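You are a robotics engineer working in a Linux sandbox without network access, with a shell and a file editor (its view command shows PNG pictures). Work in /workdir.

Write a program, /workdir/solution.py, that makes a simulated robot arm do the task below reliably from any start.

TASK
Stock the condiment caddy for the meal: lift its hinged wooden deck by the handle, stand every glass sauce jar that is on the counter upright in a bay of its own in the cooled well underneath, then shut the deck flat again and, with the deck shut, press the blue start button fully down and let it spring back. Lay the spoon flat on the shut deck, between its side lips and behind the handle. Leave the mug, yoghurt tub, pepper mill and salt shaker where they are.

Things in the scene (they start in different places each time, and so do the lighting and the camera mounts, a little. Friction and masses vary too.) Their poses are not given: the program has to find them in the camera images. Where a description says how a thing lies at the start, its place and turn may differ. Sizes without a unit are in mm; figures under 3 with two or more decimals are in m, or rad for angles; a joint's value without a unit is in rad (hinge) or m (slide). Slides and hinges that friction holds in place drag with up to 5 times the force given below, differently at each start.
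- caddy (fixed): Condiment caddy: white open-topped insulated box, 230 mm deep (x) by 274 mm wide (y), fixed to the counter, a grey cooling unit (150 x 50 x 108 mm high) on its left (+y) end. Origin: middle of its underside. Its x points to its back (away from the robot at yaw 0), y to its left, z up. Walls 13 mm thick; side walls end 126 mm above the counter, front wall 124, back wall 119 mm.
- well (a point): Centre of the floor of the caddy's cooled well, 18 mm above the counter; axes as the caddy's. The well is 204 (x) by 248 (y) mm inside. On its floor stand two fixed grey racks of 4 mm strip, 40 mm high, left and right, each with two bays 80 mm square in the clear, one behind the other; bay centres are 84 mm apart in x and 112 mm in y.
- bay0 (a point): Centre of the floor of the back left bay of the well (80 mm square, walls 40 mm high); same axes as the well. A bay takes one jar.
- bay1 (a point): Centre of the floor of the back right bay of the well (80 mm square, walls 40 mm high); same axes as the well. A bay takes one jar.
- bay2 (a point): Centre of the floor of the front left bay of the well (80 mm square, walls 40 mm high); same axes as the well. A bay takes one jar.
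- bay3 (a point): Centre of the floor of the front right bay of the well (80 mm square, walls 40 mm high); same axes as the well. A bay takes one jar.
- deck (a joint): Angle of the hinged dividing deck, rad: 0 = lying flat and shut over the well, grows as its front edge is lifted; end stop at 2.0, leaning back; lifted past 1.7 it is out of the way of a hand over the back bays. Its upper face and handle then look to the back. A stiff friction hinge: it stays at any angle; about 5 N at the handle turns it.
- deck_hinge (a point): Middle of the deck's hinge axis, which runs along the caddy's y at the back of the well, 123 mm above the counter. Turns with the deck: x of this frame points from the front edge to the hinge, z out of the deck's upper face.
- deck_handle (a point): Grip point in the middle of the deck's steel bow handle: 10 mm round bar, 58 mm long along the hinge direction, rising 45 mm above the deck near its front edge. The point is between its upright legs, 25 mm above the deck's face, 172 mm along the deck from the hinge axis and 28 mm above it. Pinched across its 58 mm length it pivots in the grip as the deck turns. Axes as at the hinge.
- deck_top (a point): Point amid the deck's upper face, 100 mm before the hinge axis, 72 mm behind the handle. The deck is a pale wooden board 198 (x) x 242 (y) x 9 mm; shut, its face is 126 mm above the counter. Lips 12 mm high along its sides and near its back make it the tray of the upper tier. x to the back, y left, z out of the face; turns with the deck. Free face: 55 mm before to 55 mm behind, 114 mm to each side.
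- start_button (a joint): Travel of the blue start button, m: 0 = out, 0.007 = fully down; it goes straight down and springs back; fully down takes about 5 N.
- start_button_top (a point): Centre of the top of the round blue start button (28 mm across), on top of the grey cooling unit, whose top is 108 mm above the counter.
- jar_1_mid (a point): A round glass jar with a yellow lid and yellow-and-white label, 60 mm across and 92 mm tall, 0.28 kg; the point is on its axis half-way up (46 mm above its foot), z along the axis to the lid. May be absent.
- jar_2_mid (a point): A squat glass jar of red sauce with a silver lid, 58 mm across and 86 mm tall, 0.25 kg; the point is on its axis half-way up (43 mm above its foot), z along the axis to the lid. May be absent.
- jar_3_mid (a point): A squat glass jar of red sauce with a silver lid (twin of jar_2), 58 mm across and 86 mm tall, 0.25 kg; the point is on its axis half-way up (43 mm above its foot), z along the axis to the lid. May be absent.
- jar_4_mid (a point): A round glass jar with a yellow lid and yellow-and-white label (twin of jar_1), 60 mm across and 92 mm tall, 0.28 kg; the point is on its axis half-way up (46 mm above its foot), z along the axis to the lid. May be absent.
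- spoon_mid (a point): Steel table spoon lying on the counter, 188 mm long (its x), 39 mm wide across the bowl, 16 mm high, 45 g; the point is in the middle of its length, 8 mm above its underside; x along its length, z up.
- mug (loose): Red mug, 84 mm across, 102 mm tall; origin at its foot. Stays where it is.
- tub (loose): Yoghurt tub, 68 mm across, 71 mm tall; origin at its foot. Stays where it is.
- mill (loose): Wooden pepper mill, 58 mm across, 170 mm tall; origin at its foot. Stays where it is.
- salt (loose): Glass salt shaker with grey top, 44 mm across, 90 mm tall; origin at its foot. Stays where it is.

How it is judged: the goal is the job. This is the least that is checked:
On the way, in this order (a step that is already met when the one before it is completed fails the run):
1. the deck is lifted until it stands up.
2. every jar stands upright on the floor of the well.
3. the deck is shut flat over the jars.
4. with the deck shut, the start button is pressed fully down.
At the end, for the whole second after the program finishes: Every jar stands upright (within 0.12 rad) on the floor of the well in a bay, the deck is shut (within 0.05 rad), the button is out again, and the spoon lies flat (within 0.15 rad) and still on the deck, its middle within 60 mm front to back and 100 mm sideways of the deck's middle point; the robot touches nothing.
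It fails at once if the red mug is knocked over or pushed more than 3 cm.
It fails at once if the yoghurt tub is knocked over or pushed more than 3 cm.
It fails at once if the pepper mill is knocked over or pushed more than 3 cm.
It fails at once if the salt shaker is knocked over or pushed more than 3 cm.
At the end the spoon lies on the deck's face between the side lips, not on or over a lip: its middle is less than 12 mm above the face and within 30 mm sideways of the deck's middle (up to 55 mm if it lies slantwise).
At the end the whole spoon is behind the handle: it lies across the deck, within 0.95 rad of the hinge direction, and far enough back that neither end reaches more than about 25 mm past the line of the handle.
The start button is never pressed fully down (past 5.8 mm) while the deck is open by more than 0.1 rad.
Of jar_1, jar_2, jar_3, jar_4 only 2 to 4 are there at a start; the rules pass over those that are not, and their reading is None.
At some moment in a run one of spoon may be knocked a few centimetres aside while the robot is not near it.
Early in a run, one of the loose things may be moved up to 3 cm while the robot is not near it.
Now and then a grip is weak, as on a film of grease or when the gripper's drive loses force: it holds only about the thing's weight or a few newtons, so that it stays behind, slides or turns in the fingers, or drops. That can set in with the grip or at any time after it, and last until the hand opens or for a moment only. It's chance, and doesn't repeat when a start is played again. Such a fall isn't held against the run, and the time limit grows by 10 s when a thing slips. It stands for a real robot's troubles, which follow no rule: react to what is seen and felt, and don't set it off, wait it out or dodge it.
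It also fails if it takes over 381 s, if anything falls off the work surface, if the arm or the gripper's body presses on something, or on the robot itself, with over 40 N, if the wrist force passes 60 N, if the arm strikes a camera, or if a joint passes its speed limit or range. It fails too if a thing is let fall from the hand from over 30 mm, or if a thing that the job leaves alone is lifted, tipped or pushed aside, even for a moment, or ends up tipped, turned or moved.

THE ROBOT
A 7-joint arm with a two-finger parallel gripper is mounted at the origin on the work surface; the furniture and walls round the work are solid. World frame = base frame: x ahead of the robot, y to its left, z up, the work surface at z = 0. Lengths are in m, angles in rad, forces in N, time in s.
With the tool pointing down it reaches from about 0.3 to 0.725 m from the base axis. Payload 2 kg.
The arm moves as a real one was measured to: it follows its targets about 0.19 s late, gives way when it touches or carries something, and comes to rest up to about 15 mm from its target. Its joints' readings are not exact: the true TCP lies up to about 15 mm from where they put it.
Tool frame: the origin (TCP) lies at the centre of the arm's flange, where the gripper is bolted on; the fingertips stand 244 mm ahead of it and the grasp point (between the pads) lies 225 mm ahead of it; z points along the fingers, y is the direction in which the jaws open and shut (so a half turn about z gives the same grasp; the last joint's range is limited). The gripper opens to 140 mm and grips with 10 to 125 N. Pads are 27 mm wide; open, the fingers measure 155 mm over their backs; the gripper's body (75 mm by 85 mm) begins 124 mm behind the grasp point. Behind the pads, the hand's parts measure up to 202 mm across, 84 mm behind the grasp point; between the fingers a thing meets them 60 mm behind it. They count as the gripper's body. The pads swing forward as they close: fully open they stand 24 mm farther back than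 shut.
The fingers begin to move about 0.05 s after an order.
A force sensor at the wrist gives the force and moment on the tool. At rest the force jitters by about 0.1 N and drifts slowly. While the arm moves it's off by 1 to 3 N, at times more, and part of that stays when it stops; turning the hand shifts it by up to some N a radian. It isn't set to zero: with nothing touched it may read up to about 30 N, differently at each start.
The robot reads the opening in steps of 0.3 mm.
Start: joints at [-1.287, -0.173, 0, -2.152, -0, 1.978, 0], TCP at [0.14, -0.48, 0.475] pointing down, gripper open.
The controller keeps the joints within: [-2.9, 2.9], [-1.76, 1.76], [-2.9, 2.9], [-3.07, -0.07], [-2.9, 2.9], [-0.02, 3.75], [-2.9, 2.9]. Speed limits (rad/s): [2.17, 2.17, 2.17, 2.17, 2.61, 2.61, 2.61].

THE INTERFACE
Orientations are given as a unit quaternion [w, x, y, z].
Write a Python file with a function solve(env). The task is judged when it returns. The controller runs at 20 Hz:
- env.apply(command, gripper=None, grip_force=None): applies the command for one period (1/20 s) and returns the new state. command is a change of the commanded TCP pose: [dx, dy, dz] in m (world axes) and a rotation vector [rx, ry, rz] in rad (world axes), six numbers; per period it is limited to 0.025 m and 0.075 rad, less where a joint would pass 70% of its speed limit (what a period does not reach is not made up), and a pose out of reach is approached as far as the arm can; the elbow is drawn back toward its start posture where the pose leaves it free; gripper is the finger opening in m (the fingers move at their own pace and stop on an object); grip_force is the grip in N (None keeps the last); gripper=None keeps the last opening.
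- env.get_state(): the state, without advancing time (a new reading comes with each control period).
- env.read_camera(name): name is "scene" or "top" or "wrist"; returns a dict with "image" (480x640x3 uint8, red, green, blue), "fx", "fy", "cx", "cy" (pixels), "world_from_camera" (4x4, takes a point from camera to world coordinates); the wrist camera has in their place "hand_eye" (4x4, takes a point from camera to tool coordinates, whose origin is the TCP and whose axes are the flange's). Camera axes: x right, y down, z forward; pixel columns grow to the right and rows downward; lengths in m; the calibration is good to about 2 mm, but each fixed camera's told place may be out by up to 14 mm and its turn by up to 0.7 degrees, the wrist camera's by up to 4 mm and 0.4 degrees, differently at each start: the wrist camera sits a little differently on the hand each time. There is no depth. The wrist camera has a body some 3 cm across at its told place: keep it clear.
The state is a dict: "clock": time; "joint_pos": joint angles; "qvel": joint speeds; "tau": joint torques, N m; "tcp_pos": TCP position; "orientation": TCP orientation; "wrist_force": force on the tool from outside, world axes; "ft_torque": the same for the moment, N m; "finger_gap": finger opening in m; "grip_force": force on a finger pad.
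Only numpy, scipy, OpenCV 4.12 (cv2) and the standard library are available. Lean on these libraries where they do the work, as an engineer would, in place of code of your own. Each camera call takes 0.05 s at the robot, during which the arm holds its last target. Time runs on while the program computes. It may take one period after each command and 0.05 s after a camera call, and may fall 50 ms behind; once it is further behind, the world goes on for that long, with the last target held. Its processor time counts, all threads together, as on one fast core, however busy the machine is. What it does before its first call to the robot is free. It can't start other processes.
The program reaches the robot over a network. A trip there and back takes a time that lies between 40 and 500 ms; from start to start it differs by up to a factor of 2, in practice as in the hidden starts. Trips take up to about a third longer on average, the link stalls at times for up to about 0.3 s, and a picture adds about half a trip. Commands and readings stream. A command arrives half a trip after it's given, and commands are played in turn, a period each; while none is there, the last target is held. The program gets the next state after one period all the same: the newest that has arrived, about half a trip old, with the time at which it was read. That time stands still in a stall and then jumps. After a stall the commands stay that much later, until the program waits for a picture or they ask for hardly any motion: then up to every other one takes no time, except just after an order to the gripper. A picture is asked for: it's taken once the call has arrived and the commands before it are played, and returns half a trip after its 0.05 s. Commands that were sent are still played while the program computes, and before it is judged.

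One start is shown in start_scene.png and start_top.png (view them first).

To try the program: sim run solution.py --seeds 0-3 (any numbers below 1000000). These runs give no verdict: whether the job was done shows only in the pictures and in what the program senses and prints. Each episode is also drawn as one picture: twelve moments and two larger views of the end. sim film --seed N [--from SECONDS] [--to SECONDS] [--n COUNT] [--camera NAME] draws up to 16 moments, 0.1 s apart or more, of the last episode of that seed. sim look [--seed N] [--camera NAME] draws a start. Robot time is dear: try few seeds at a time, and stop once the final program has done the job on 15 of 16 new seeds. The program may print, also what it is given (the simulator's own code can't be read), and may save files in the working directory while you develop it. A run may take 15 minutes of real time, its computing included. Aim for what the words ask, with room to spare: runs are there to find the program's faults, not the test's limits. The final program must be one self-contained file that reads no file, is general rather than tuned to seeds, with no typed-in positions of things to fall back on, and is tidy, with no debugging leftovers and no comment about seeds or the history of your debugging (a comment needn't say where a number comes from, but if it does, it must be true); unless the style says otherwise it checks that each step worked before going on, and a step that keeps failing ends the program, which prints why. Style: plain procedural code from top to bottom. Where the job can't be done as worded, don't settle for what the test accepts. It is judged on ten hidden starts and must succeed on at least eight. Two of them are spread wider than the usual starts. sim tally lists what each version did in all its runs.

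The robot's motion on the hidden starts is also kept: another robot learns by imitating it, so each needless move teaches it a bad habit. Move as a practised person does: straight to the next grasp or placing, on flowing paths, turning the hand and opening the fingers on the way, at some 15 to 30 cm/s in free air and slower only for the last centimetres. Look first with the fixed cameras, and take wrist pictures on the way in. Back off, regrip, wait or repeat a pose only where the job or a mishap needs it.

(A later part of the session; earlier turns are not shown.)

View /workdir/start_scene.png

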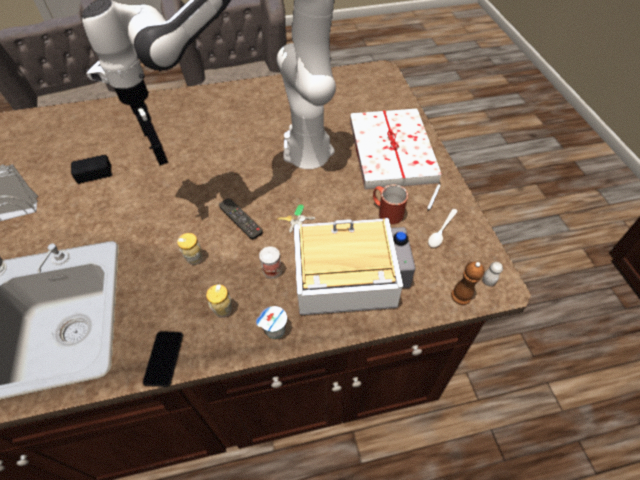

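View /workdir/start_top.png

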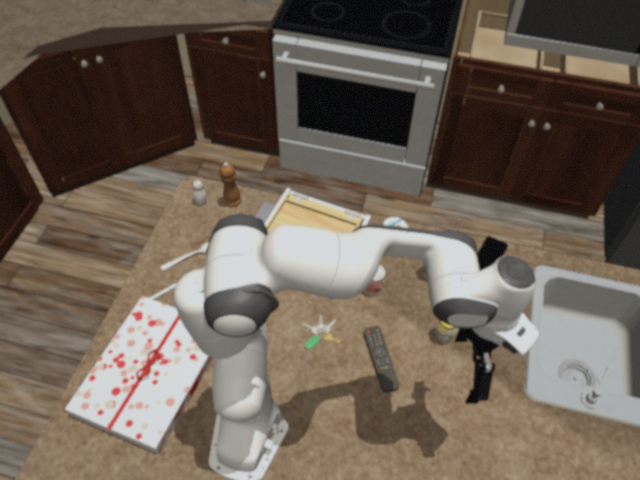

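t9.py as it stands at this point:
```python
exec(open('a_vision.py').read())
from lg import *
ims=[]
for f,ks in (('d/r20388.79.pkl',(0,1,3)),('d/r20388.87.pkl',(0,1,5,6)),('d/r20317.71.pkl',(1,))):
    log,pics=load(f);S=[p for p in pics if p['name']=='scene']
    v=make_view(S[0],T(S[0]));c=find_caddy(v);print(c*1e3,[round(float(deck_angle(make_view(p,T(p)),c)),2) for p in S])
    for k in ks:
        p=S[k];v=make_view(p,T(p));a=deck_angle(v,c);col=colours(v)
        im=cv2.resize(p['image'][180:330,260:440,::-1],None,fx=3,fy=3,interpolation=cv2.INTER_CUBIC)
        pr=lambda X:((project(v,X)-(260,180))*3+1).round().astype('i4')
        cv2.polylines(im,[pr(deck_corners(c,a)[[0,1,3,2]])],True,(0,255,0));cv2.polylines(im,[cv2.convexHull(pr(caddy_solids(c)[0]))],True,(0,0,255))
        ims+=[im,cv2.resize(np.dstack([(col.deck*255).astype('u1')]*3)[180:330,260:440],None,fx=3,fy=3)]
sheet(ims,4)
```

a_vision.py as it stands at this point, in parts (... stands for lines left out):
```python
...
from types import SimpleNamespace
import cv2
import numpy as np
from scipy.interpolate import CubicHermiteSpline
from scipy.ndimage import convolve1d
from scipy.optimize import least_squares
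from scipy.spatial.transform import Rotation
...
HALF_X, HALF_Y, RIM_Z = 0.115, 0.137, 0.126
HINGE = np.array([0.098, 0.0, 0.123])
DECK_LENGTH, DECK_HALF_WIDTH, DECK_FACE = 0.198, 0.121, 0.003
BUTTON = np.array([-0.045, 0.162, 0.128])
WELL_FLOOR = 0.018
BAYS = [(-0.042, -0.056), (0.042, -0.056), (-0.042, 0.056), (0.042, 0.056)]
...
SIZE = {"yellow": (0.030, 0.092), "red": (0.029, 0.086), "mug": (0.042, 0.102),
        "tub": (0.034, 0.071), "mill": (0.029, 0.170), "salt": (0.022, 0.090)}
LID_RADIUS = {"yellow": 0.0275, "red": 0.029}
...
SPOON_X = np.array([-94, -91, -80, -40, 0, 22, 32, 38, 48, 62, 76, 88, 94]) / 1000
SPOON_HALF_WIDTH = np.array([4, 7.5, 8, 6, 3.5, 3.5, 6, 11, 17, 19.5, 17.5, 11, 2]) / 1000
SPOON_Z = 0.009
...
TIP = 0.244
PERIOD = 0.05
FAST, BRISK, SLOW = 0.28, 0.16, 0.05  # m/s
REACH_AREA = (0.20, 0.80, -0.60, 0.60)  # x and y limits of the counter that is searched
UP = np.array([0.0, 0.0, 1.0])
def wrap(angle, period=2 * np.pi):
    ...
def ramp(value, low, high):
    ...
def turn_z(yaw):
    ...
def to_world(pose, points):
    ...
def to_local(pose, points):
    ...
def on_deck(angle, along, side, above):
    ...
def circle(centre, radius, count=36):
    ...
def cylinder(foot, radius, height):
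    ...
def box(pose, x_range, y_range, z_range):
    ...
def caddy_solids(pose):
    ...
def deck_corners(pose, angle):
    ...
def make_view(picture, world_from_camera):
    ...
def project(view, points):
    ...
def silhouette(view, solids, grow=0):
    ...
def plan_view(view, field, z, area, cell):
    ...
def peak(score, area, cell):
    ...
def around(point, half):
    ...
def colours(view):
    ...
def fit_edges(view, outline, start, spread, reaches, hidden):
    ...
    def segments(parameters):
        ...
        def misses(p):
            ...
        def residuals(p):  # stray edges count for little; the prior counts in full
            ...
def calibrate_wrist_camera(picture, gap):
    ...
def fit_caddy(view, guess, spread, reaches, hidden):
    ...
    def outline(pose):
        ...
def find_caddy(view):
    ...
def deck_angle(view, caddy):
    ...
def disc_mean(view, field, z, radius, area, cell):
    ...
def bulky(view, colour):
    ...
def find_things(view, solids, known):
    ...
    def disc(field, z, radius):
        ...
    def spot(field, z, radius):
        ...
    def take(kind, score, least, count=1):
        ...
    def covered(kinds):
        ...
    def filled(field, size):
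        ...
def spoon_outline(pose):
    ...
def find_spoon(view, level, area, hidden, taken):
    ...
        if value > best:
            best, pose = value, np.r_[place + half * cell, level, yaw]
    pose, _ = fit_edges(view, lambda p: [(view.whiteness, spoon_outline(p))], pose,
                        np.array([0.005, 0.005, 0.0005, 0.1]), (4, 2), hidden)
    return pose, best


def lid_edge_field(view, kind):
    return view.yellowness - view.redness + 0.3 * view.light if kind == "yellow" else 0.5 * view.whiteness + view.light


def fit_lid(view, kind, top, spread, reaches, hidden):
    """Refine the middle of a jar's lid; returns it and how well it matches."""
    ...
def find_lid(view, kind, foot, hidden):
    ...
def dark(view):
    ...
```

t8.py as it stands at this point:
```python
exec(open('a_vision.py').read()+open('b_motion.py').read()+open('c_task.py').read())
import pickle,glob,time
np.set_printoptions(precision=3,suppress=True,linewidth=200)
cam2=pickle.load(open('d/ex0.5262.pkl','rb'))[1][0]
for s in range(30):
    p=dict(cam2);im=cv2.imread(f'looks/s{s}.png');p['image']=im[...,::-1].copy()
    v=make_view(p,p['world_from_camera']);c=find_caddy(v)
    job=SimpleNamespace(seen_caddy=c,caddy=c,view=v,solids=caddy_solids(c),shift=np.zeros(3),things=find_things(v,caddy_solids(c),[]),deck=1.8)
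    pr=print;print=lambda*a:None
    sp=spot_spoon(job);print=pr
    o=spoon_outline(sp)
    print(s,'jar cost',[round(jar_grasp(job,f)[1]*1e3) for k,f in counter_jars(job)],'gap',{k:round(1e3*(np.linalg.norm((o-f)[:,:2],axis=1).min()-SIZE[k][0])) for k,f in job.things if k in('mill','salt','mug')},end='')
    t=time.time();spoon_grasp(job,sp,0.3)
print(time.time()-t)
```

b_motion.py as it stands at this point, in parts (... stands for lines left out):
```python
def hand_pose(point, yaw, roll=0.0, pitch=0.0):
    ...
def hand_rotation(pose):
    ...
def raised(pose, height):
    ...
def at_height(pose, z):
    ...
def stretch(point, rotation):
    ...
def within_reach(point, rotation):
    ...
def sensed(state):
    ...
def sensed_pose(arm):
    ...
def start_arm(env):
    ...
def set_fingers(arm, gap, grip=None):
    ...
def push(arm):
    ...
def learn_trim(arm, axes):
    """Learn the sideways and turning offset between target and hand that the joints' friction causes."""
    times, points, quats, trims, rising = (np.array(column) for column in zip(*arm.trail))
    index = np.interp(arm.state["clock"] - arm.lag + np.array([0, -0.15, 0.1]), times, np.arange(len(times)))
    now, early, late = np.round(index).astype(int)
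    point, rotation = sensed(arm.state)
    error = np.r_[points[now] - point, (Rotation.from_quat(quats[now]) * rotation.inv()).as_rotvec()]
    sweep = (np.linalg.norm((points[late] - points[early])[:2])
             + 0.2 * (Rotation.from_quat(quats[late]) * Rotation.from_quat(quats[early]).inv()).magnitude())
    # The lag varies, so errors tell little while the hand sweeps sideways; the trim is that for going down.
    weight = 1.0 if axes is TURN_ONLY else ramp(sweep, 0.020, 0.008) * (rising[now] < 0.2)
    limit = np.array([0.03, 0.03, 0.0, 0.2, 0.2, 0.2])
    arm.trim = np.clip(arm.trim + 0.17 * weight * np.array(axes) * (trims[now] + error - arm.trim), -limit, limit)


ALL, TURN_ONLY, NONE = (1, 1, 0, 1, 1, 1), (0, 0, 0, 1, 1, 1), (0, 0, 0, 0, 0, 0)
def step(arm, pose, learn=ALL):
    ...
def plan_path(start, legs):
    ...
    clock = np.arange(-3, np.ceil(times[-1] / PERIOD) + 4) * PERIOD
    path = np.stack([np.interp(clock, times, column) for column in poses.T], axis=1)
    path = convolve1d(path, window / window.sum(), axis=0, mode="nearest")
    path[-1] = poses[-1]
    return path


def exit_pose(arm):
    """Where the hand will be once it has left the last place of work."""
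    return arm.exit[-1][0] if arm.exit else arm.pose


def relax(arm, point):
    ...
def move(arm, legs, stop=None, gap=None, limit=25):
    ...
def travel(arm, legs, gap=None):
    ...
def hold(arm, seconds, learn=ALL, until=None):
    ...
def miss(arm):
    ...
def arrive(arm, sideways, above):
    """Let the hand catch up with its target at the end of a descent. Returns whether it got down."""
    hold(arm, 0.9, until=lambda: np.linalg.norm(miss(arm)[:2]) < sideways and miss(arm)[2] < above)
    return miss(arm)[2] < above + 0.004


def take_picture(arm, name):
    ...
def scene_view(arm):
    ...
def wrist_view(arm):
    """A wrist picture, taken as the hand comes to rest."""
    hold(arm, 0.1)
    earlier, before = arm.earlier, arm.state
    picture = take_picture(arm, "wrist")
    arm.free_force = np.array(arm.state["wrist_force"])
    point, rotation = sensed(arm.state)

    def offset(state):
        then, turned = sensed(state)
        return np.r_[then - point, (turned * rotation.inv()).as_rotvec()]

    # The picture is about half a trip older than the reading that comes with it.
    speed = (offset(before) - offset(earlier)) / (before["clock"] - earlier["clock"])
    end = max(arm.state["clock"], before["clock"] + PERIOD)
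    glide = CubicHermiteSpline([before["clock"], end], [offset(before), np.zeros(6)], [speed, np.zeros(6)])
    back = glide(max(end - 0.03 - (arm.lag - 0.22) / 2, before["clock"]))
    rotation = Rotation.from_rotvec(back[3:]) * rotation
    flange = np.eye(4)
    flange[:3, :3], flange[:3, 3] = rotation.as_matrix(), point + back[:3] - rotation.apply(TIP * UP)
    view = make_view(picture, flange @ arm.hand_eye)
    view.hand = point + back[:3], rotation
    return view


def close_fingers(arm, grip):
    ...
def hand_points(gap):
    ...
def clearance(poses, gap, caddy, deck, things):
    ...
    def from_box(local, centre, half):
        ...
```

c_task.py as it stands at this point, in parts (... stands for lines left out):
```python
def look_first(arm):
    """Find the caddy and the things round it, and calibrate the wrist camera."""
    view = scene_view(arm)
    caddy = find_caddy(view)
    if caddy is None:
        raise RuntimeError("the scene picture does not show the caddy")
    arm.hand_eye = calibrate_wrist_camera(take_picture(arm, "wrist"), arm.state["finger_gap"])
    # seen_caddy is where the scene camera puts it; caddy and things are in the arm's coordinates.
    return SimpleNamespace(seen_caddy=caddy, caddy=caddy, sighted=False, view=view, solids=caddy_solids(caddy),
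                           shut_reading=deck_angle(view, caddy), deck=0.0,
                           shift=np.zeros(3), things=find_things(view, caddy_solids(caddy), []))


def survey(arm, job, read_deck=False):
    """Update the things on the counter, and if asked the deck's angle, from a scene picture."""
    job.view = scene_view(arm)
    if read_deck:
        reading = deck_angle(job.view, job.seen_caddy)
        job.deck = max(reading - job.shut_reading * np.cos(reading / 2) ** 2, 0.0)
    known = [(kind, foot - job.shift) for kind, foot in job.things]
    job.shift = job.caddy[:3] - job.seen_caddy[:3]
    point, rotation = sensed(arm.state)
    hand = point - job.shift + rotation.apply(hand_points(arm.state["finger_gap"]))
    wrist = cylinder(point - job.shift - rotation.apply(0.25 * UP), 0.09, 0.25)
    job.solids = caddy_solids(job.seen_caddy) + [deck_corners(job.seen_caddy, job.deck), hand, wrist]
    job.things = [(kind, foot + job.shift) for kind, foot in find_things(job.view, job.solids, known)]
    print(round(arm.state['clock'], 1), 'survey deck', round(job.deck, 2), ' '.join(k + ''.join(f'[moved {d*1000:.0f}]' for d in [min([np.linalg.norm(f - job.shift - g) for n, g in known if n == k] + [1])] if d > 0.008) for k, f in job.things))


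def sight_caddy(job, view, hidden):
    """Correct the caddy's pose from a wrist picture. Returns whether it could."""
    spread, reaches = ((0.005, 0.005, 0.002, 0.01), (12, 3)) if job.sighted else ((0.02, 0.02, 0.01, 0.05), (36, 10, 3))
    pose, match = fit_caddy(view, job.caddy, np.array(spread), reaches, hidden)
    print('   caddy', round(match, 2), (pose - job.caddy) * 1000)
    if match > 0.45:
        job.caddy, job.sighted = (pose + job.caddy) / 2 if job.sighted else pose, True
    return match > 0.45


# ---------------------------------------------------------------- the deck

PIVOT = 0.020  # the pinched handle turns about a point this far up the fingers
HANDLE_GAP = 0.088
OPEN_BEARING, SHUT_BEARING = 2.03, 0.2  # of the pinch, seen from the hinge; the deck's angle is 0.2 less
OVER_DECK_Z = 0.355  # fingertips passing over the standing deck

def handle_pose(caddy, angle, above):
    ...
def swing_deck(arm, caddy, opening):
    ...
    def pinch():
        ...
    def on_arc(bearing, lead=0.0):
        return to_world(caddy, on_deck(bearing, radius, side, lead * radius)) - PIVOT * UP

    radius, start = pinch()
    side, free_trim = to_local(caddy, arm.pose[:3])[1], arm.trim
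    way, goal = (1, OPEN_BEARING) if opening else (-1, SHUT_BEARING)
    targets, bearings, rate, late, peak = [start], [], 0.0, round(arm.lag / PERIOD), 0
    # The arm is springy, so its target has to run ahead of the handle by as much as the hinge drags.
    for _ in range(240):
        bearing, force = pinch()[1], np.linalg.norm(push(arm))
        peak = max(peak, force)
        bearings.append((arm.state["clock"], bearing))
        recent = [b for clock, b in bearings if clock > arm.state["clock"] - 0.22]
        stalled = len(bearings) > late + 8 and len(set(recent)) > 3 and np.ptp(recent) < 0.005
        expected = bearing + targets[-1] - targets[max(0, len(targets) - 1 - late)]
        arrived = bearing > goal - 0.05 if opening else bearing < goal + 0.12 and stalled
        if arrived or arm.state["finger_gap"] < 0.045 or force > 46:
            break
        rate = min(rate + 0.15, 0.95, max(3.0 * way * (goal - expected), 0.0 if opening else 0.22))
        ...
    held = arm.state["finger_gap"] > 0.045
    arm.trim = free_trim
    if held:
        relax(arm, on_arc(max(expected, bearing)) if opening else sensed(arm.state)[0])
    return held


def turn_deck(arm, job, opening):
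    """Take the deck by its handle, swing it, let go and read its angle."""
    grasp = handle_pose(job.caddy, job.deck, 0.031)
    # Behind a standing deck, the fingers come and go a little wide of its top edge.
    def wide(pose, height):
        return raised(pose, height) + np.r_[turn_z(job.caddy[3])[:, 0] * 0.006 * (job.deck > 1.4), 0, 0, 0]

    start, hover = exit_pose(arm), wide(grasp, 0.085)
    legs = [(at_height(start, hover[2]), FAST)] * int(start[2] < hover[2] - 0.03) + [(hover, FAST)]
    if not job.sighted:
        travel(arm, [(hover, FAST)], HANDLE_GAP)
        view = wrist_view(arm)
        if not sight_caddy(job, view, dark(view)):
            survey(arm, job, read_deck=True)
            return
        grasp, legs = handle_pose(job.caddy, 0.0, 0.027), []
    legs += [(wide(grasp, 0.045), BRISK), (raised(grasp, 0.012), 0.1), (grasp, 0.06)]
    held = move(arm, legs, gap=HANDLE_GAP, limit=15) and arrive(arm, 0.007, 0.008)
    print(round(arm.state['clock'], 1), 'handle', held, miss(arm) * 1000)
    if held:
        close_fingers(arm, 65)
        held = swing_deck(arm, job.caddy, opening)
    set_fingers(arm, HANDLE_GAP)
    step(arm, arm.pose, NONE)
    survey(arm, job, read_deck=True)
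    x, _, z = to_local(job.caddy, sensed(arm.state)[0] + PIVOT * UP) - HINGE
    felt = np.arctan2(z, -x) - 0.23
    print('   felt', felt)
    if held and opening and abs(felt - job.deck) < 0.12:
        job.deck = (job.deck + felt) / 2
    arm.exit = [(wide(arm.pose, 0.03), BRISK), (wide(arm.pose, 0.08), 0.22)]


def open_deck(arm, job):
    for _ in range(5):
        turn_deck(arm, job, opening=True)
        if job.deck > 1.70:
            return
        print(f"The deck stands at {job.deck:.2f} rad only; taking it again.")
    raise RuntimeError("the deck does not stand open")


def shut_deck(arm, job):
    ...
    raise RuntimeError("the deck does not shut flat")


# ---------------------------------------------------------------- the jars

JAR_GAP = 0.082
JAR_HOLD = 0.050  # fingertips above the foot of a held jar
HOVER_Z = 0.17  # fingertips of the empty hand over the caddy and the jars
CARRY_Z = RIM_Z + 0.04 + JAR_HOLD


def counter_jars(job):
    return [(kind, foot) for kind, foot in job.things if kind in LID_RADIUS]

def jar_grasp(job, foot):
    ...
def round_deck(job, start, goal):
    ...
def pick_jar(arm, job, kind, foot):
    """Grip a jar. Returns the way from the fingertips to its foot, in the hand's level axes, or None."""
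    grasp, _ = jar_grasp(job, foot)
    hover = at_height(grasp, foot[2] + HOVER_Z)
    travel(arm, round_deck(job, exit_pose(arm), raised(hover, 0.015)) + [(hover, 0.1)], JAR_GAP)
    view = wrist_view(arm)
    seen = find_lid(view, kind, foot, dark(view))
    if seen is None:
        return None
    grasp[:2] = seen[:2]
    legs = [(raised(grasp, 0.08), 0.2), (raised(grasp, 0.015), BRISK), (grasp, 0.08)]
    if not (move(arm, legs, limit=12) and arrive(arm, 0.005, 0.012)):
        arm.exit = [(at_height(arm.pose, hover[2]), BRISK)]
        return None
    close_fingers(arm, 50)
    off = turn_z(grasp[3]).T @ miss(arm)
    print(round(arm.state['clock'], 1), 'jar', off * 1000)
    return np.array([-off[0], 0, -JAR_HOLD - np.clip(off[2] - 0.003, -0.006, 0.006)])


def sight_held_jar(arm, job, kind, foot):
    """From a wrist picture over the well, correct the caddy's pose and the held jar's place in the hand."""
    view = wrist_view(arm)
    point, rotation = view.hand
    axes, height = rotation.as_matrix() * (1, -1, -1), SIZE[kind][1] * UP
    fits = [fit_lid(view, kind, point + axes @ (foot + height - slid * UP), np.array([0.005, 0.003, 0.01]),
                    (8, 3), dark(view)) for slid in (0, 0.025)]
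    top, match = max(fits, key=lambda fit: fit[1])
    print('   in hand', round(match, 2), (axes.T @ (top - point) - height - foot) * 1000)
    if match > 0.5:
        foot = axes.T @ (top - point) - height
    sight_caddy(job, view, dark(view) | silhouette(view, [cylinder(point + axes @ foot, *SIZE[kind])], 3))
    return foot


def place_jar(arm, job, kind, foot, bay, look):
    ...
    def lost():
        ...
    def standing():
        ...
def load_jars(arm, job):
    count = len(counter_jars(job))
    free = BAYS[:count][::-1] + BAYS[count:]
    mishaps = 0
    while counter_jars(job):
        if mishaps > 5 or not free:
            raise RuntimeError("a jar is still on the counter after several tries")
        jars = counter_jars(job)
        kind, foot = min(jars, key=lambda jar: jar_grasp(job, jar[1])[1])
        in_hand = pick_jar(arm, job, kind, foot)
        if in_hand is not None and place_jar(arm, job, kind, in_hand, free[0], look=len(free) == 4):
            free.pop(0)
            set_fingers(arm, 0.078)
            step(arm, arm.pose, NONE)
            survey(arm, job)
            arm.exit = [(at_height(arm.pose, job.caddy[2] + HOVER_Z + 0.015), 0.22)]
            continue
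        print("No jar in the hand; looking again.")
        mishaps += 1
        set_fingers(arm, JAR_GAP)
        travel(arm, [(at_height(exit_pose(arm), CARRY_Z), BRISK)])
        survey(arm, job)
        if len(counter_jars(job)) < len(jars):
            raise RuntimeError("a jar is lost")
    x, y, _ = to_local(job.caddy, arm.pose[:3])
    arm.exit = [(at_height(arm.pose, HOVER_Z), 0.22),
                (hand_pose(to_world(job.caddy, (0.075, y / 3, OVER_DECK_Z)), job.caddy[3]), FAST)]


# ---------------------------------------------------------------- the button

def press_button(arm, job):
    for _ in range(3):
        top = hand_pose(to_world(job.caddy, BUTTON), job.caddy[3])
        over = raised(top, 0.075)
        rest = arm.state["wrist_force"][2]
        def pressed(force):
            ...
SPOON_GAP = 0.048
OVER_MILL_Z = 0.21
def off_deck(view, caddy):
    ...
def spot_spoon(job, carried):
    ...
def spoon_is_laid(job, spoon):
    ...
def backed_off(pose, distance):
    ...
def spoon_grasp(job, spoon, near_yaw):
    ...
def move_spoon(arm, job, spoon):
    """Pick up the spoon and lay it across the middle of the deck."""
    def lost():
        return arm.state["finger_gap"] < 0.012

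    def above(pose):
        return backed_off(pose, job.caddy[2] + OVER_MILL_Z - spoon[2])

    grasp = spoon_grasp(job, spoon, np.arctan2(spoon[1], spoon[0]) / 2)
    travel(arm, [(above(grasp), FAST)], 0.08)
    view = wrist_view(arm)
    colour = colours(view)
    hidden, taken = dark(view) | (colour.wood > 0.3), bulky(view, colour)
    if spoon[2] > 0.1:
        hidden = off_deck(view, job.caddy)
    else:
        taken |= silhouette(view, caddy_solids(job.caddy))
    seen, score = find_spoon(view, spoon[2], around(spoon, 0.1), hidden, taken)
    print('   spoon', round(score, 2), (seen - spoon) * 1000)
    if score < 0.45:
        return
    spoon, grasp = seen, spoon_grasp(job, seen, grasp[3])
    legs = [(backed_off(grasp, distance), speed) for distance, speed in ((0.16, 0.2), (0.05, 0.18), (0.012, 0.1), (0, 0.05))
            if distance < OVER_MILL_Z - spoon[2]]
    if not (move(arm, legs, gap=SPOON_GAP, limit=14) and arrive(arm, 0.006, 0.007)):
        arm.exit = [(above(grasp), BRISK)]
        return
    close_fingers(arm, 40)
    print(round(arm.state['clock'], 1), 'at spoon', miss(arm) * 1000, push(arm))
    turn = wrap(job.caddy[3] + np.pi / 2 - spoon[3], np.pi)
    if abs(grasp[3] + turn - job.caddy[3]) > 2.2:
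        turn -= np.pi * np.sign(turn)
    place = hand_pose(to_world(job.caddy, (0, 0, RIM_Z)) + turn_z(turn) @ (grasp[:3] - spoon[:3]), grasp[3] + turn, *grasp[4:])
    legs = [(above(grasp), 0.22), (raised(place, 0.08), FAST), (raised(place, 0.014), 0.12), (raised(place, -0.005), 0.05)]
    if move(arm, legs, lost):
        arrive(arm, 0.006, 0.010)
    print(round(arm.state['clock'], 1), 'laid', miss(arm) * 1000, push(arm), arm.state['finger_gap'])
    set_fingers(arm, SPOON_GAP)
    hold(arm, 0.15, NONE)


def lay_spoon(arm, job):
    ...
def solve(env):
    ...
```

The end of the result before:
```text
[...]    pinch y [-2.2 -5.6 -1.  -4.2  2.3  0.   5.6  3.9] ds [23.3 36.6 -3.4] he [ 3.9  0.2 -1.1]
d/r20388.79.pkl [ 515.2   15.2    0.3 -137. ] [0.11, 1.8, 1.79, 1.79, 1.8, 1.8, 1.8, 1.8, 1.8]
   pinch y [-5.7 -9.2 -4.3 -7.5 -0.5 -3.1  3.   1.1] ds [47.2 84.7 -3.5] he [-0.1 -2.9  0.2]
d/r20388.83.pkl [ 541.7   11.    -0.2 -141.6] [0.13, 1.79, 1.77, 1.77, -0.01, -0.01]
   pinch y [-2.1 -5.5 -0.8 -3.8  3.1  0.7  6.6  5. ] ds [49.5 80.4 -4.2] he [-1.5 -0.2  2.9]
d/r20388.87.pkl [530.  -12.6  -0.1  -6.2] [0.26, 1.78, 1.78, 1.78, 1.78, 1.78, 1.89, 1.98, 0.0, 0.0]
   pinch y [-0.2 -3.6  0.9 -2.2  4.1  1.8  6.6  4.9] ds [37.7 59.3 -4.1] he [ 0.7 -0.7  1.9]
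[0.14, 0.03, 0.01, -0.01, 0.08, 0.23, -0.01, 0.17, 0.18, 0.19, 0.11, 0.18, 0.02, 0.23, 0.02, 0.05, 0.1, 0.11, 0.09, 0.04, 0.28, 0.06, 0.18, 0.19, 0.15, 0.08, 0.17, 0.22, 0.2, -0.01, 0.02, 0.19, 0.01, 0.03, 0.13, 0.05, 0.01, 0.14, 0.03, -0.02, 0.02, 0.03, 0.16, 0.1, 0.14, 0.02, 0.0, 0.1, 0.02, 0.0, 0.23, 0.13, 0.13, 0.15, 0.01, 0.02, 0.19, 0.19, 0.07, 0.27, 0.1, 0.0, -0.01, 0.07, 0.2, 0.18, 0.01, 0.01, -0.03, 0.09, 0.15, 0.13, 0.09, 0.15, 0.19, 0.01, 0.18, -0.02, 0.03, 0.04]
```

```bash
cd /workdir; python3 - <<'E'
s=open('a_vision.py').read()
a=s.index('def lid_edge_field');b=s.index('def dark(')
s=s[:a]+'''def lid_contrast(view, kind):
    """A field that is higher on a jar's lid than round it."""
    if kind == "yellow":
        return view.yellowness - view.redness + 0.3 * view.light
    return 0.5 * view.whiteness + view.light


def fit_lid(view, kind, top, spread, reaches):
    """Refine the middle of a jar's lid; returns it and how well it matches."""
    field = lid_contrast(view, kind)
    return fit_edges(view, lambda p: [(field, circle(p, LID_RADIUS[kind], 48))], top, np.array(spread), reaches, dark(view))


def find_lid(view, kind, foot, within):
    """The foot of the upright jar that a wrist picture shows near an expected place, or None."""
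    colour, cell = colours(view), 0.002
    z, radius, area = foot[2] + SIZE[kind][1], LID_RADIUS[kind], around(foot, 0.1)
    inside = disc_mean(view, colour.yellow if kind == "yellow" else colour.grey, z, radius, area, cell)
    field = plan_view(view, lid_contrast(view, kind), z, area, cell)
    rim = 0
    for x, y, _ in circle(np.zeros(3), 1 / cell, 24)[1:]:
        inner, outer = (np.roll(field, (-round(x * r), -round(y * r)), (0, 1)) for r in (radius - 0.003, radius + 0.003))
        rim = rim + ramp(inner - outer, 0.0, 0.25) / 24
    x, y = np.indices(field.shape) * cell - 0.1
    score, place = peak(inside * rim * (np.hypot(x, y) < within), area, cell)
    top, match = fit_lid(view, kind, np.r_[place, z], (0.005, 0.005, 0.0005), (5, 3))
    print('   lid', kind, round(score, 2), round(match, 2), (top - foot) * 1000)
    return np.r_[top[:2], foot[2]] if score > 0.4 and match > 0.5 else None


'''+s[b:]
open('a_vision.py','w').write(s)

s=open('b_motion.py').read()
s=s.replace('back = glide(max(end - 0.03 - (arm.lag - 0.22) / 2, before["clock"]))','back = glide(max(end - (arm.lag - 0.22) / 2, before["clock"]))')
s=s.replace("ramp(sweep, 0.020, 0.008) * (rising[now] < 0.2)","ramp(sweep, 0.020, 0.008) * (rising[now] < 0.2) * (push(arm)[2] < 7)")
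s=s.replace('''    hold(arm, 0.9, until=lambda: np.linalg.norm(miss(arm)[:2]) < sideways and miss(arm)[2] < above)
''','''    hold(arm, 0.9, until=lambda: np.linalg.norm(miss(arm)[:2]) < sideways and miss(arm)[2] < above
         or push(arm)[2] > 15 and miss(arm)[2] > above + 0.004)
''')
s=s.replace('''def exit_pose(arm):''','''def ease_into(pose):
    """The last legs to a place for a wrist picture: from above, so that the hand is still sideways."""
    return [(raised(pose, 0.025), FAST), (pose, 0.11)]


def exit_pose(arm):''')
open('b_motion.py','w').write(s)

s=open('c_task.py').read()
s=s.replace('''    return SimpleNamespace(seen_caddy=caddy, caddy=caddy, sighted=False, view=view, solids=caddy_solids(caddy),
                           shut_reading=deck_angle(view, caddy), deck=0.0,
                           shift=np.zeros(3), things=find_things(view, caddy_solids(caddy), []))''','''    deck = max(deck_angle(view, caddy), 0.0)
    solids = caddy_solids(caddy) + [deck_corners(caddy, deck)]
    print('start deck', deck)
    return SimpleNamespace(seen_caddy=caddy, caddy=caddy, shift=np.zeros(3), sighted=False, deck=deck,
                           view=view, solids=solids, things=find_things(view, solids, []))''')
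s=s.replace('''        reading = deck_angle(job.view, job.seen_caddy)
        job.deck = max(reading - job.shut_reading * np.cos(reading / 2) ** 2, 0.0)
''','''        job.deck = max(deck_angle(job.view, job.seen_caddy), 0.0)
''')
a=s.index('def sight_caddy');b=s.index('# ---------------------------------------------------------------- the deck')
s=s[:a]+'''def sight_caddy(job, view, solids=()):
    """Correct the caddy's pose from a wrist picture. Returns whether it could."""
    pose, hidden = job.caddy, dark(view) | silhouette(view, solids, 3)
    if not job.sighted:
        pose, _ = fit_caddy(view, pose, np.array([0.02, 0.02, 0.01, 0.05]), (36, 10), hidden)
    hidden |= silhouette(view, [deck_corners(pose, job.deck)], 2)
    pose, match = fit_caddy(view, pose, np.array([0.005, 0.005, 0.003, 0.01]), (12, 3), hidden)
    print('   caddy', round(match, 2), (pose - job.caddy) * 1000)
    if match > 0.45:
        job.caddy, job.sighted = (pose + job.caddy) / 2 if job.sighted else pose, True
    return match > 0.45


'''+s[b:]
s=s.replace("rate = min(rate + 0.15, 0.95, max(3.0 * way * (goal - expected), 0.0 if opening else 0.22))",
"rate = min(rate + 0.15, 0.95, max(3.0 * (goal - expected), 0.0) if opening else max(2.5 * (expected - goal - 0.2), 0.25))")
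a=s.index('def turn_deck');b=s.index('def open_deck')
s=s[:a]+'''def turn_deck(arm, job, opening):
    """Take the deck by its handle, swing it, let go and read its angle."""
    def over(pose, height):  # behind a standing deck, the fingers come and go wide of its top edge
        return raised(pose, height) + np.r_[turn_z(job.caddy[3])[:, 0] * 0.012 * (job.deck > 1.4), 0, 0, 0]

    def grasp_pose():
        return handle_pose(job.caddy, job.deck, 0.028 if job.deck < 0.4 else 0.033)

    start, hover = exit_pose(arm), over(grasp_pose(), 0.09)
    legs = [(at_height(start, hover[2]), FAST)] if start[2] < hover[2] - 0.03 and job.sighted else []
    if job.sighted:
        legs.append((hover, FAST))
    else:
        travel(arm, ease_into(raised(hover, -0.015)), HANDLE_GAP)
        if not sight_caddy(job, wrist_view(arm)):
            return
    grasp = grasp_pose()
    legs += [(over(grasp, 0.04), BRISK), (raised(grasp, 0.012), 0.1), (grasp, 0.06)]
    held = move(arm, legs, gap=HANDLE_GAP, limit=15) and arrive(arm, 0.007, 0.008)
    print(round(arm.state['clock'], 1), 'handle', held, miss(arm) * 1000)
    if held:
        close_fingers(arm, 65)
        held = swing_deck(arm, job.caddy, opening)
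    set_fingers(arm, HANDLE_GAP)
    step(arm, arm.pose, NONE)
    survey(arm, job, read_deck=True)
    if held and opening:  # the hand's place tells the angle too
        x, _, z = to_local(job.caddy, sensed(arm.state)[0] + PIVOT * UP) - HINGE
        felt = np.arctan2(z, -x) - 0.235
        print('   felt', felt)
        job.deck = (job.deck + felt) / 2 if abs(felt - job.deck) < 0.12 else felt
    arm.exit = [(over(arm.pose, 0.035), BRISK), (over(arm.pose, 0.085), 0.22)]


'''+s[b:]
s=s.replace("travel(arm, round_deck(job, exit_pose(arm), raised(hover, 0.015)) + [(hover, 0.1)], JAR_GAP)","travel(arm, round_deck(job, exit_pose(arm), raised(hover, 0.025)) + ease_into(hover), JAR_GAP)")
s=s.replace("HOVER_Z = 0.17 ","HOVER_Z = 0.16 ").replace("job.caddy[2] + HOVER_Z + 0.015","job.caddy[2] + HOVER_Z + 0.025").replace("[(at_height(arm.pose, HOVER_Z), 0.22),","[(at_height(arm.pose, HOVER_Z + 0.01), 0.22),")
s=s.replace("seen = find_lid(view, kind, foot, dark(view))","seen = find_lid(view, kind, foot, 0.055)")
a=s.index('def sight_held_jar');b=s.index('# ---------------------------------------------------------------- the button')
s=s[:a]+'''def sight_held_jar(view, kind, foot):
    """The way from the fingertips to the held jar's foot, corrected sideways from a wrist picture."""
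    point, rotation = view.hand
    axes, height = rotation.as_matrix() * (1, -1, -1), SIZE[kind][1] * UP
    top, match = max((fit_lid(view, kind, point + axes @ (foot + height - slid * UP), (0.005, 0.003, 0.01), (10, 3))
                      for slid in (0, 0.015, 0.03)), key=lambda fit: fit[1])
    print('   in hand', round(match, 2), (axes.T @ (top - point) - height - foot) * 1000)
    return np.r_[(axes.T @ (top - point))[:2], foot[2]] if match > 0.6 else foot


def place_jar(arm, job, kind, foot, bay, look):
    """Carry the gripped jar to a bay and stand it there. Returns False if it leaves the fingers."""
    def lost():
        return arm.state["finger_gap"] < 0.045

    def standing():
        return hand_pose(to_world(job.caddy, (*bay, WELL_FLOOR) - foot), job.caddy[3])

    lifted = at_height(arm.pose, job.caddy[2] + CARRY_Z)
    over = at_height(standing(), lifted[2])
    legs = [(lifted, 0.24)] + round_deck(job, lifted, over)
    for attempt in range(4):
        if look or attempt:
            if not move(arm, legs + ease_into(raised(over, -0.025)), lost) or lost():
                return False
            view, legs = wrist_view(arm), []
            if attempt:
                foot = sight_held_jar(view, kind, foot)
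            sight_caddy(job, view, [cylinder(view.hand[0] + foot, *SIZE[kind])])
        place = standing()
        legs += [(raised(place, 0.07), 0.18), (raised(place, 0.015), 0.11), (raised(place, -0.004), 0.06)]
        down = move(arm, legs, lost, limit=20) and arrive(arm, 0.02, 0.011)
        print(round(arm.state['clock'], 1), 'placed', down, (sensed(arm.state)[0] - place[:3]) * 1000, push(arm))
        if lost() or down:
            return not lost()
        relax(arm, sensed(arm.state)[0])
        # The rack would stop it 40 mm early; if it stops later, it has slid in the fingers and is on the floor.
        if arm.pose[2] - place[2] < 0.028 + 0.003 * attempt:
            return True
        print("The jar does not reach the floor of its bay; lifting it to look again.")
        legs = [(at_height(arm.pose, max(arm.pose[2], over[2])), BRISK)]
    raise RuntimeError("a jar does not go into its bay")


def bay_that_caught(arm, job, kind, free):
    """Look into the well for a dropped jar. Returns the free bay in which it stands, or None."""
    over = hand_pose(to_world(job.caddy, (0, 0, CARRY_Z)), job.caddy[3])
    travel(arm, round_deck(job, arm.pose, raised(over, 0.025)) + ease_into(over), 0.14)
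    view = wrist_view(arm)
    for bay in free:
        if find_lid(view, kind, to_world(job.caddy, (*bay, WELL_FLOOR)), 0.016) is not None:
            return bay
    return None


def load_jars(arm, job):
    count = len(counter_jars(job))
    if count == 0:
        raise RuntimeError("no jar is to be seen on the counter")
    free = BAYS[:count][::-1] + BAYS[count:]  # the nearest bays, and of those the farthest first
    mishaps = 0
    while counter_jars(job):
        if mishaps > 5 or not free:
            raise RuntimeError("a jar is still on the counter after several tries")
        jars = counter_jars(job)
        kind, foot = min(jars, key=lambda jar: jar_grasp(job, jar[1])[1])
        in_hand = pick_jar(arm, job, kind, foot)
        if in_hand is not None and place_jar(arm, job, kind, in_hand, free[0], look=len(free) == 4):
            free.pop(0)
            set_fingers(arm, 0.078)
            step(arm, arm.pose, NONE)
            survey(arm, job)
            arm.exit = [(at_height(arm.pose, job.caddy[2] + HOVER_Z + 0.025), 0.22)]
            continue
        print("No jar in the hand; looking again.")
        mishaps += 1
        if in_hand is not None and arm.state["finger_gap"] > 0.045:
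            raise RuntimeError("the hand ran into something while it carried a jar")
        travel(arm, [(at_height(exit_pose(arm), job.caddy[2] + CARRY_Z), BRISK)])
        survey(arm, job)
        if in_hand is not None and len(counter_jars(job)) < len(jars):
            bay = bay_that_caught(arm, job, kind, free)
            if bay is None:
                raise RuntimeError("a jar fell from the fingers and stands neither on the counter nor in a bay")
            free.remove(bay)
    side = to_local(job.caddy, arm.pose[:3])[1]
    arm.exit = [(at_height(arm.pose, max(arm.pose[2], HOVER_Z + 0.01)), 0.22),
                (hand_pose(to_world(job.caddy, (0.075, side / 3, OVER_DECK_Z)), job.caddy[3]), FAST)]


'''+s[b:]
s=s.replace('''        view = wrist_view(arm)
        sight_caddy(job, view, dark(view))
''','''        sight_caddy(job, wrist_view(arm))
''')
s=s.replace("travel(arm, [(above(grasp), FAST)], 0.08)","travel(arm, ease_into(raised(above(grasp), -0.015)), 0.08)")
open('c_task.py','w').write(s)
E
cat a_vision.py b_motion.py c_task.py z_log.py > dev.py; sim run dev.py --seeds 19-22
```

```text
seed 19: ran (49.72 s, 1.08 s of it while the program computed)
  peaks (forces smoothed over 0.04 s; joint_speed as a share of its limit): {'wrist_N': 28.1, 'joint_speed': 0.56}
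  printed:
    /workdir/d/r20963.05.pkl
    start deck 0.11000000000000024
       caddy 0.74 [22.94  -9.728  3.257 -0.363]
    5.6 handle True [-1.065  1.58   7.224]
    8.7 swing 1.985 lead 0.101 force 8.2 14.9 gap 0.053087999999999996 [ 0.001 -0.001  0.    -0.023 -0.    -0.001]
    9.4 survey deck 1.79 mill mug tub yellow red salt
       felt 1.7921613469371218
       lid red 0.99 0.77 [-9.484 -3.952 85.424]
    14.0 jar [-3.807  3.402  1.243]
       caddy 0.83 [ -2.309   1.859  -4.66  -12.607]
    18.6 placed True [-1.986  1.265  5.694] [ 0.639 -0.631  0.053]
    19.0 survey deck 1.79 mill mug tub yellow salt
       lid yellow 0.87 1.0 [-5.45  -2.956 91.637]
    23.2 jar [-3.618  2.483  1.032]
    26.6 placed True [-1.614  5.292  5.149] [ 0.158  0.144 -2.831]
    27.1 survey deck 1.79 mill mug tub salt
    30.3 handle True [1.656 0.074 7.135]
    34.1 swing 0.168 lead -0.221 force 20.2 20.2 gap 0.054352 [ 0.005 -0.002  0.     0.005 -0.015 -0.024]
    34.8 survey deck 0.0 mill mug tub salt
    37.8 button [ 2.728 -0.509 -3.137] 13.168072860008067
       spot spoon 0.66 [0.66] [ -7.028 384.414  -0.262] 1.4
       spoon grasp 0.0 -0.0 0.0 room 0.036
       spoon 0.77 [ 14.112   2.994   0.281 -41.804]
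       spoon grasp 0.0 -0.0 0.0 room 0.022
    43.0 at spoon [-0.171 -0.069  2.417] [-0.255  0.521  0.4  ]
    46.7 laid [-3.639  1.603  8.376] [ 0.369  0.855 -0.014] 0.027492
    48.1 survey deck 0.0 mill mug tub salt
       spot spoon 0.64 [0.14, 0.64] [ -3.395  -0.578 125.739] -1.56
    Done.
    lag 0.4589333333333335
seed 20: ran (70.94 s, 1.47 s of it while the program computed)
  peaks (forces smoothed over 0.04 s; joint_speed as a share of its limit): {'wrist_N': 25.47, 'joint_speed': 0.49}
  printed:
    /workdir/d/r20962.98.pkl
    start deck 0.26000000000000034
       caddy 0.71 [ 6.029 -4.733  1.983 10.604]
    5.2 handle True [-0.521  1.151  6.527]
    7.3 swing 1.612 lead 0.32 force 2.9 9.1 gap 0.029071999999999997 [ 0.001 -0.002  0.    -0.016 -0.004 -0.013]
    7.7 survey deck 1.26 mill mug tub yellow yellow red red[moved 20] salt
    The deck stands at 1.26 rad only; taking it again.
    9.9 handle True [ 3.776 -5.117  2.872]
    11.8 swing 1.984 lead 0.105 force 6.1 8.1 gap 0.054352 [-0.006  0.003  0.    -0.004  0.005  0.014]
    12.3 survey deck 1.8 mill mug tub yellow yellow red red salt
       felt 1.7747643446779136
       lid yellow 0.87 0.98 [-9.5   -4.475 91.728]
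    17.1 jar [-1.101  1.246  1.519]
       caddy 0.76 [ -1.874  -0.532  -1.872 -12.104]
    21.9 placed True [-0.691 -0.17   3.897] [-13.678  -0.581  26.209]
    22.3 survey deck 1.79 mill mug tub yellow red red salt
       lid red 0.97 0.83 [-6.55  -5.241 85.595]
    27.3 jar [3.068 0.53  0.792]
    31.7 placed True [-2.02   2.186  4.115] [ 0.148  0.317 -1.866]
    32.0 survey deck 1.79 mill mug[moved 9] tub yellow red salt[moved 8]
       lid red 0.97 0.81 [-8.567 -5.6   85.594]
    37.1 jar [ 0.405 -0.625  1.436]
    41.0 placed True [-0.524  0.471  4.073] [-1.811  0.236 -2.961]
    41.4 survey deck 1.79 mill mug tub yellow salt
       lid yellow 0.84 0.94 [-10.214  -4.281  91.607]
    45.6 jar [-4.018  2.1    0.28 ]
    48.6 placed True [-0.023  3.331  5.516] [ 0.155  0.735 -2.496]
    49.0 survey deck 1.79 mill mug tub salt[moved 13]
    52.2 handle True [ 1.126 -1.103  5.976]
    55.7 swing 0.152 lead -0.156 force 19.9 31.5 gap 0.054352 [ 0.005 -0.002  0.     0.008 -0.045  0.   ]
    56.3 survey deck 0.0 mill mug tub salt
    59.2 button [ 2.47  -0.759 -2.913] 11.528107802507872
       spot spoon 0.69 [0.69] [-38.252 331.605   0.112] 1.45
       spoon grasp 0.0 -0.0 0.0 room 0.061
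       spoon 0.81 [  1.541   8.102   0.318 -29.926]
       spoon grasp 0.0 -0.0 0.0 room 0.069
    64.3 at spoon [ 0.278 -0.416  2.262] [-0.361 -0.48   0.418]
    67.9 laid [-1.843  0.222  8.882] [ 0.299  0.323 -0.424] 0.027492
    69.3 survey deck 0.0 mill mug tub salt
       spot spoon 0.62 [0.24, 0.62] [  0.989  -0.834 126.125] 1.55
    Done.
    lag 0.41439999999999977
seed 21: ran (83.97 s, 2.2 s of it while the program computed)
  peaks (forces smoothed over 0.04 s; joint_speed as a share of its limit): {'wrist_N': 36.27, 'joint_speed': 0.54}
  printed:
    /workdir/d/r20963.32.pkl
    start deck 0.12000000000000025
       caddy 0.77 [12.051 -5.23   2.861  8.16 ]
    5.6 handle True [0.923 0.448 6.232]
    8.5 swing 1.99 lead 0.168 force 10.1 11.1 gap 0.053087999999999996 [ 0.002 -0.002  0.    -0.019 -0.027 -0.002]
    9.3 survey deck 1.8 mill mug tub yellow yellow red red salt
       felt 1.8185880240512993
       lid yellow 0.84 0.96 [-13.376  -6.229  91.651]
    14.1 jar [-5.045  2.762  1.289]
       caddy 0.9 [ -2.068  -1.377  -2.278 -13.922]
    19.1 placed True [-1.043 -0.146  6.317] [ 0.465 -0.214  1.127]
    19.6 survey deck 1.81 mill mug tub yellow red red salt
       lid red 0.96 0.79 [-9.216 -4.369 85.402]
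    24.3 jar [-0.691  0.429  1.598]
    28.1 placed True [-1.543 -0.028  4.38 ] [-0.287 -0.031 -4.092]
    28.6 survey deck 1.81 mill mug tub yellow red salt
       lid red 0.98 0.88 [-11.181  -5.214  85.305]
    33.6 jar [-0.292  0.055  1.564]
    37.4 placed True [-0.881  0.182  5.008] [-0.105 -0.584 -2.815]
    37.9 survey deck 1.81 mill mug tub yellow salt
       lid yellow 0.84 0.94 [-9.812 -4.076 91.289]
    42.5 jar [-2.982  2.011  0.904]
    45.6 placed True [-0.131  2.602  4.349] [-0.064 -0.541 -3.839]
    46.1 survey deck 1.81 mill mug tub salt
    49.4 handle True [ 2.41  -0.786  6.208]
    53.2 swing 0.167 lead -0.236 force 19.3 19.3 gap 0.054352 [ 0.004 -0.002  0.     0.005 -0.017 -0.024]
    54.0 survey deck 0.0 mill mug tub salt
    57.0 button [ 1.421 -0.651 -3.841] 10.452462302600997
       spot spoon 0.72 [0.72] [-230.508  335.473   -0.284] -0.83
       spoon grasp 0.0 -0.0 0.0 room 0.047
       spoon 0.71 [  6.025   1.769   0.309 -16.41 ]
       spoon grasp 0.0 -0.0 0.0 room 0.048
    62.0 at spoon [-2.873  2.067  6.26 ] [-2.641 -1.633  8.856]
    62.5 laid [ -0.884   4.216 -16.972] [-0.298  0.693  0.957] 0.0
    64.3 survey deck 0.0 mill mug tub salt
       spot spoon 0.69 [0.69, 0.0] [-231.36   335.512   -0.278] -0.84
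       spoon grasp 0.0 -0.0 0.0 room 0.045
       spoon 0.72 [ 7.194  1.127  0.3   -0.561]
       spoon grasp 0.0 -0.0 0.0 room 0.044
    68.0 at spoon [-1.451  1.157  6.413] [-2.052 -1.749  5.431]
    68.5 laid [ -1.617   3.549 -30.336] [-3.482  0.653 17.564] -0.0
    70.3 survey deck 0.0 mill mug tub salt
       spot spoon 0.66 [0.66, 0.0] [-231.649  335.369   -0.276] -0.84
       spoon grasp 0.0 -0.0 0.0 room 0.045
       spoon 0.71 [ 6.767  1.378  0.32  -4.597]
       spoon grasp 0.0 -0.0 0.0 room 0.045
    74.1 at spoon [-0.758  0.399  6.427] [-1.465 -2.406  5.711]
    74.6 laid [ -1.096   3.106 -30.375] [-5.997 -1.715 25.176] 0.0
    76.3 survey deck 0.0 mill mug tub salt
       spot spoon 0.64 [0.64, 0.0] [-232.169  335.066   -0.304] -0.84
       spoon grasp 0.0 -0.0 0.0 room 0.045
       spoon 0.7 [ 7.006  0.964  0.29  -3.063]
       spoon grasp 0.0 -0.0 0.0 room 0.045
    80.1 at spoon [-0.034 -0.229  6.488] [-1.73  -1.656  5.759]
    80.6 laid [  1.702   2.315 -30.145] [ 1.464 -0.05   8.904] -0.0
    82.3 survey deck 0.0 mill mug tub salt
       spot spoon 0.66 [0.66, 0.0] [-232.108  335.144   -0.273] -0.84
    Stopped: the spoon does not lie on the deck after several tries
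    lag 0.49779999999999724
seed 22: ran (64.91 s, 1.27 s of it while the program computed)
  peaks (forces smoothed over 0.04 s; joint_speed as a share of its limit): {'wrist_N': 24.36, 'joint_speed': 0.58}
  printed:
    /workdir/d/r20963.06.pkl
    start deck 0.16000000000000028
       caddy 0.81 [ 20.876 -18.291   2.711  18.592]
    5.0 handle True [0.31  1.247 6.175]
    7.8 swing 1.992 lead 0.333 force 9.2 11.0 gap 0.053087999999999996 [ 0.002 -0.002  0.    -0.016 -0.069 -0.017]
    8.6 survey deck 2.0 mill mug tub yellow yellow[moved 17] red red salt
       felt 1.926118677350129
       lid yellow 0.86 1.0 [-9.064 -2.491 91.526]
    13.5 jar [-0.795  1.357 -0.863]
       caddy 0.89 [  0.181   0.139  -2.402 -11.767]
    18.5 placed True [1.668 0.351 5.793] [1.33  0.986 2.153]
    18.8 survey deck 1.96 mill mug tub yellow red red salt
       lid yellow 0.84 0.94 [-11.507  -1.851  91.299]
    23.5 jar [ 0.093  0.475 -1.332]
    27.3 placed True [-0.022  1.526  3.168] [ 1.815 -0.575 -0.776]
    27.6 survey deck 1.96 mill mug tub red red salt
       lid red 0.97 0.77 [-7.08  -2.855 85.406]
    32.2 jar [-0.255  0.921 -0.861]
    35.6 placed True [-1.116  0.918  5.104] [-1.543 -0.303  3.704]
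    36.0 survey deck 1.96 mill mug tub red salt
       lid red 0.98 0.71 [-5.734 -0.936 85.3  ]
    39.7 jar [-0.817  0.566 -1.629]
    42.9 placed True [-4.282  3.84   5.03 ] [-0.042 -0.306 -1.914]
    43.4 survey deck 1.96 mill mug tub salt
    46.9 handle True [ 6.788 -0.316 -4.729]
    50.5 swing 0.132 lead -0.177 force 20.8 44.8 gap 0.054667999999999994 [-0.002 -0.003  0.     0.009  0.023 -0.011]
    51.0 survey deck 0.0 mill mug tub salt
    53.9 button [ 2.054 -3.522 -3.249] 13.65647342454033
       spot spoon 0.64 [0.64] [ -0.456 392.125   0.258] 0.16
       spoon grasp 0.0 -0.0 0.0 room 0.096
       spoon 0.76 [  8.74    7.626   0.308 -18.973]
       spoon grasp 0.0 -0.0 0.0 room 0.088
    58.3 at spoon [ 0.397 -0.93   0.244] [-0.832  0.444  0.505]
    62.0 laid [-3.445  3.918  6.441] [-6.237  2.167 11.486] 0.02844
    63.3 survey deck 0.0 mill mug tub salt
       spot spoon 0.51 [0.07, 0.51] [ -0.152  -8.117 126.266] 1.57
    Done.
    lag 0.37000000000000144
seed 19 drawn, picture: /workdir/pics/film_17_19.png
seed 20 drawn, picture: /workdir/pics/film_17_20.png
seed 21 drawn, picture: /workdir/pics/film_17_21.png
seed 22 drawn, picture: /workdir/pics/film_17_22.png
4 run
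```

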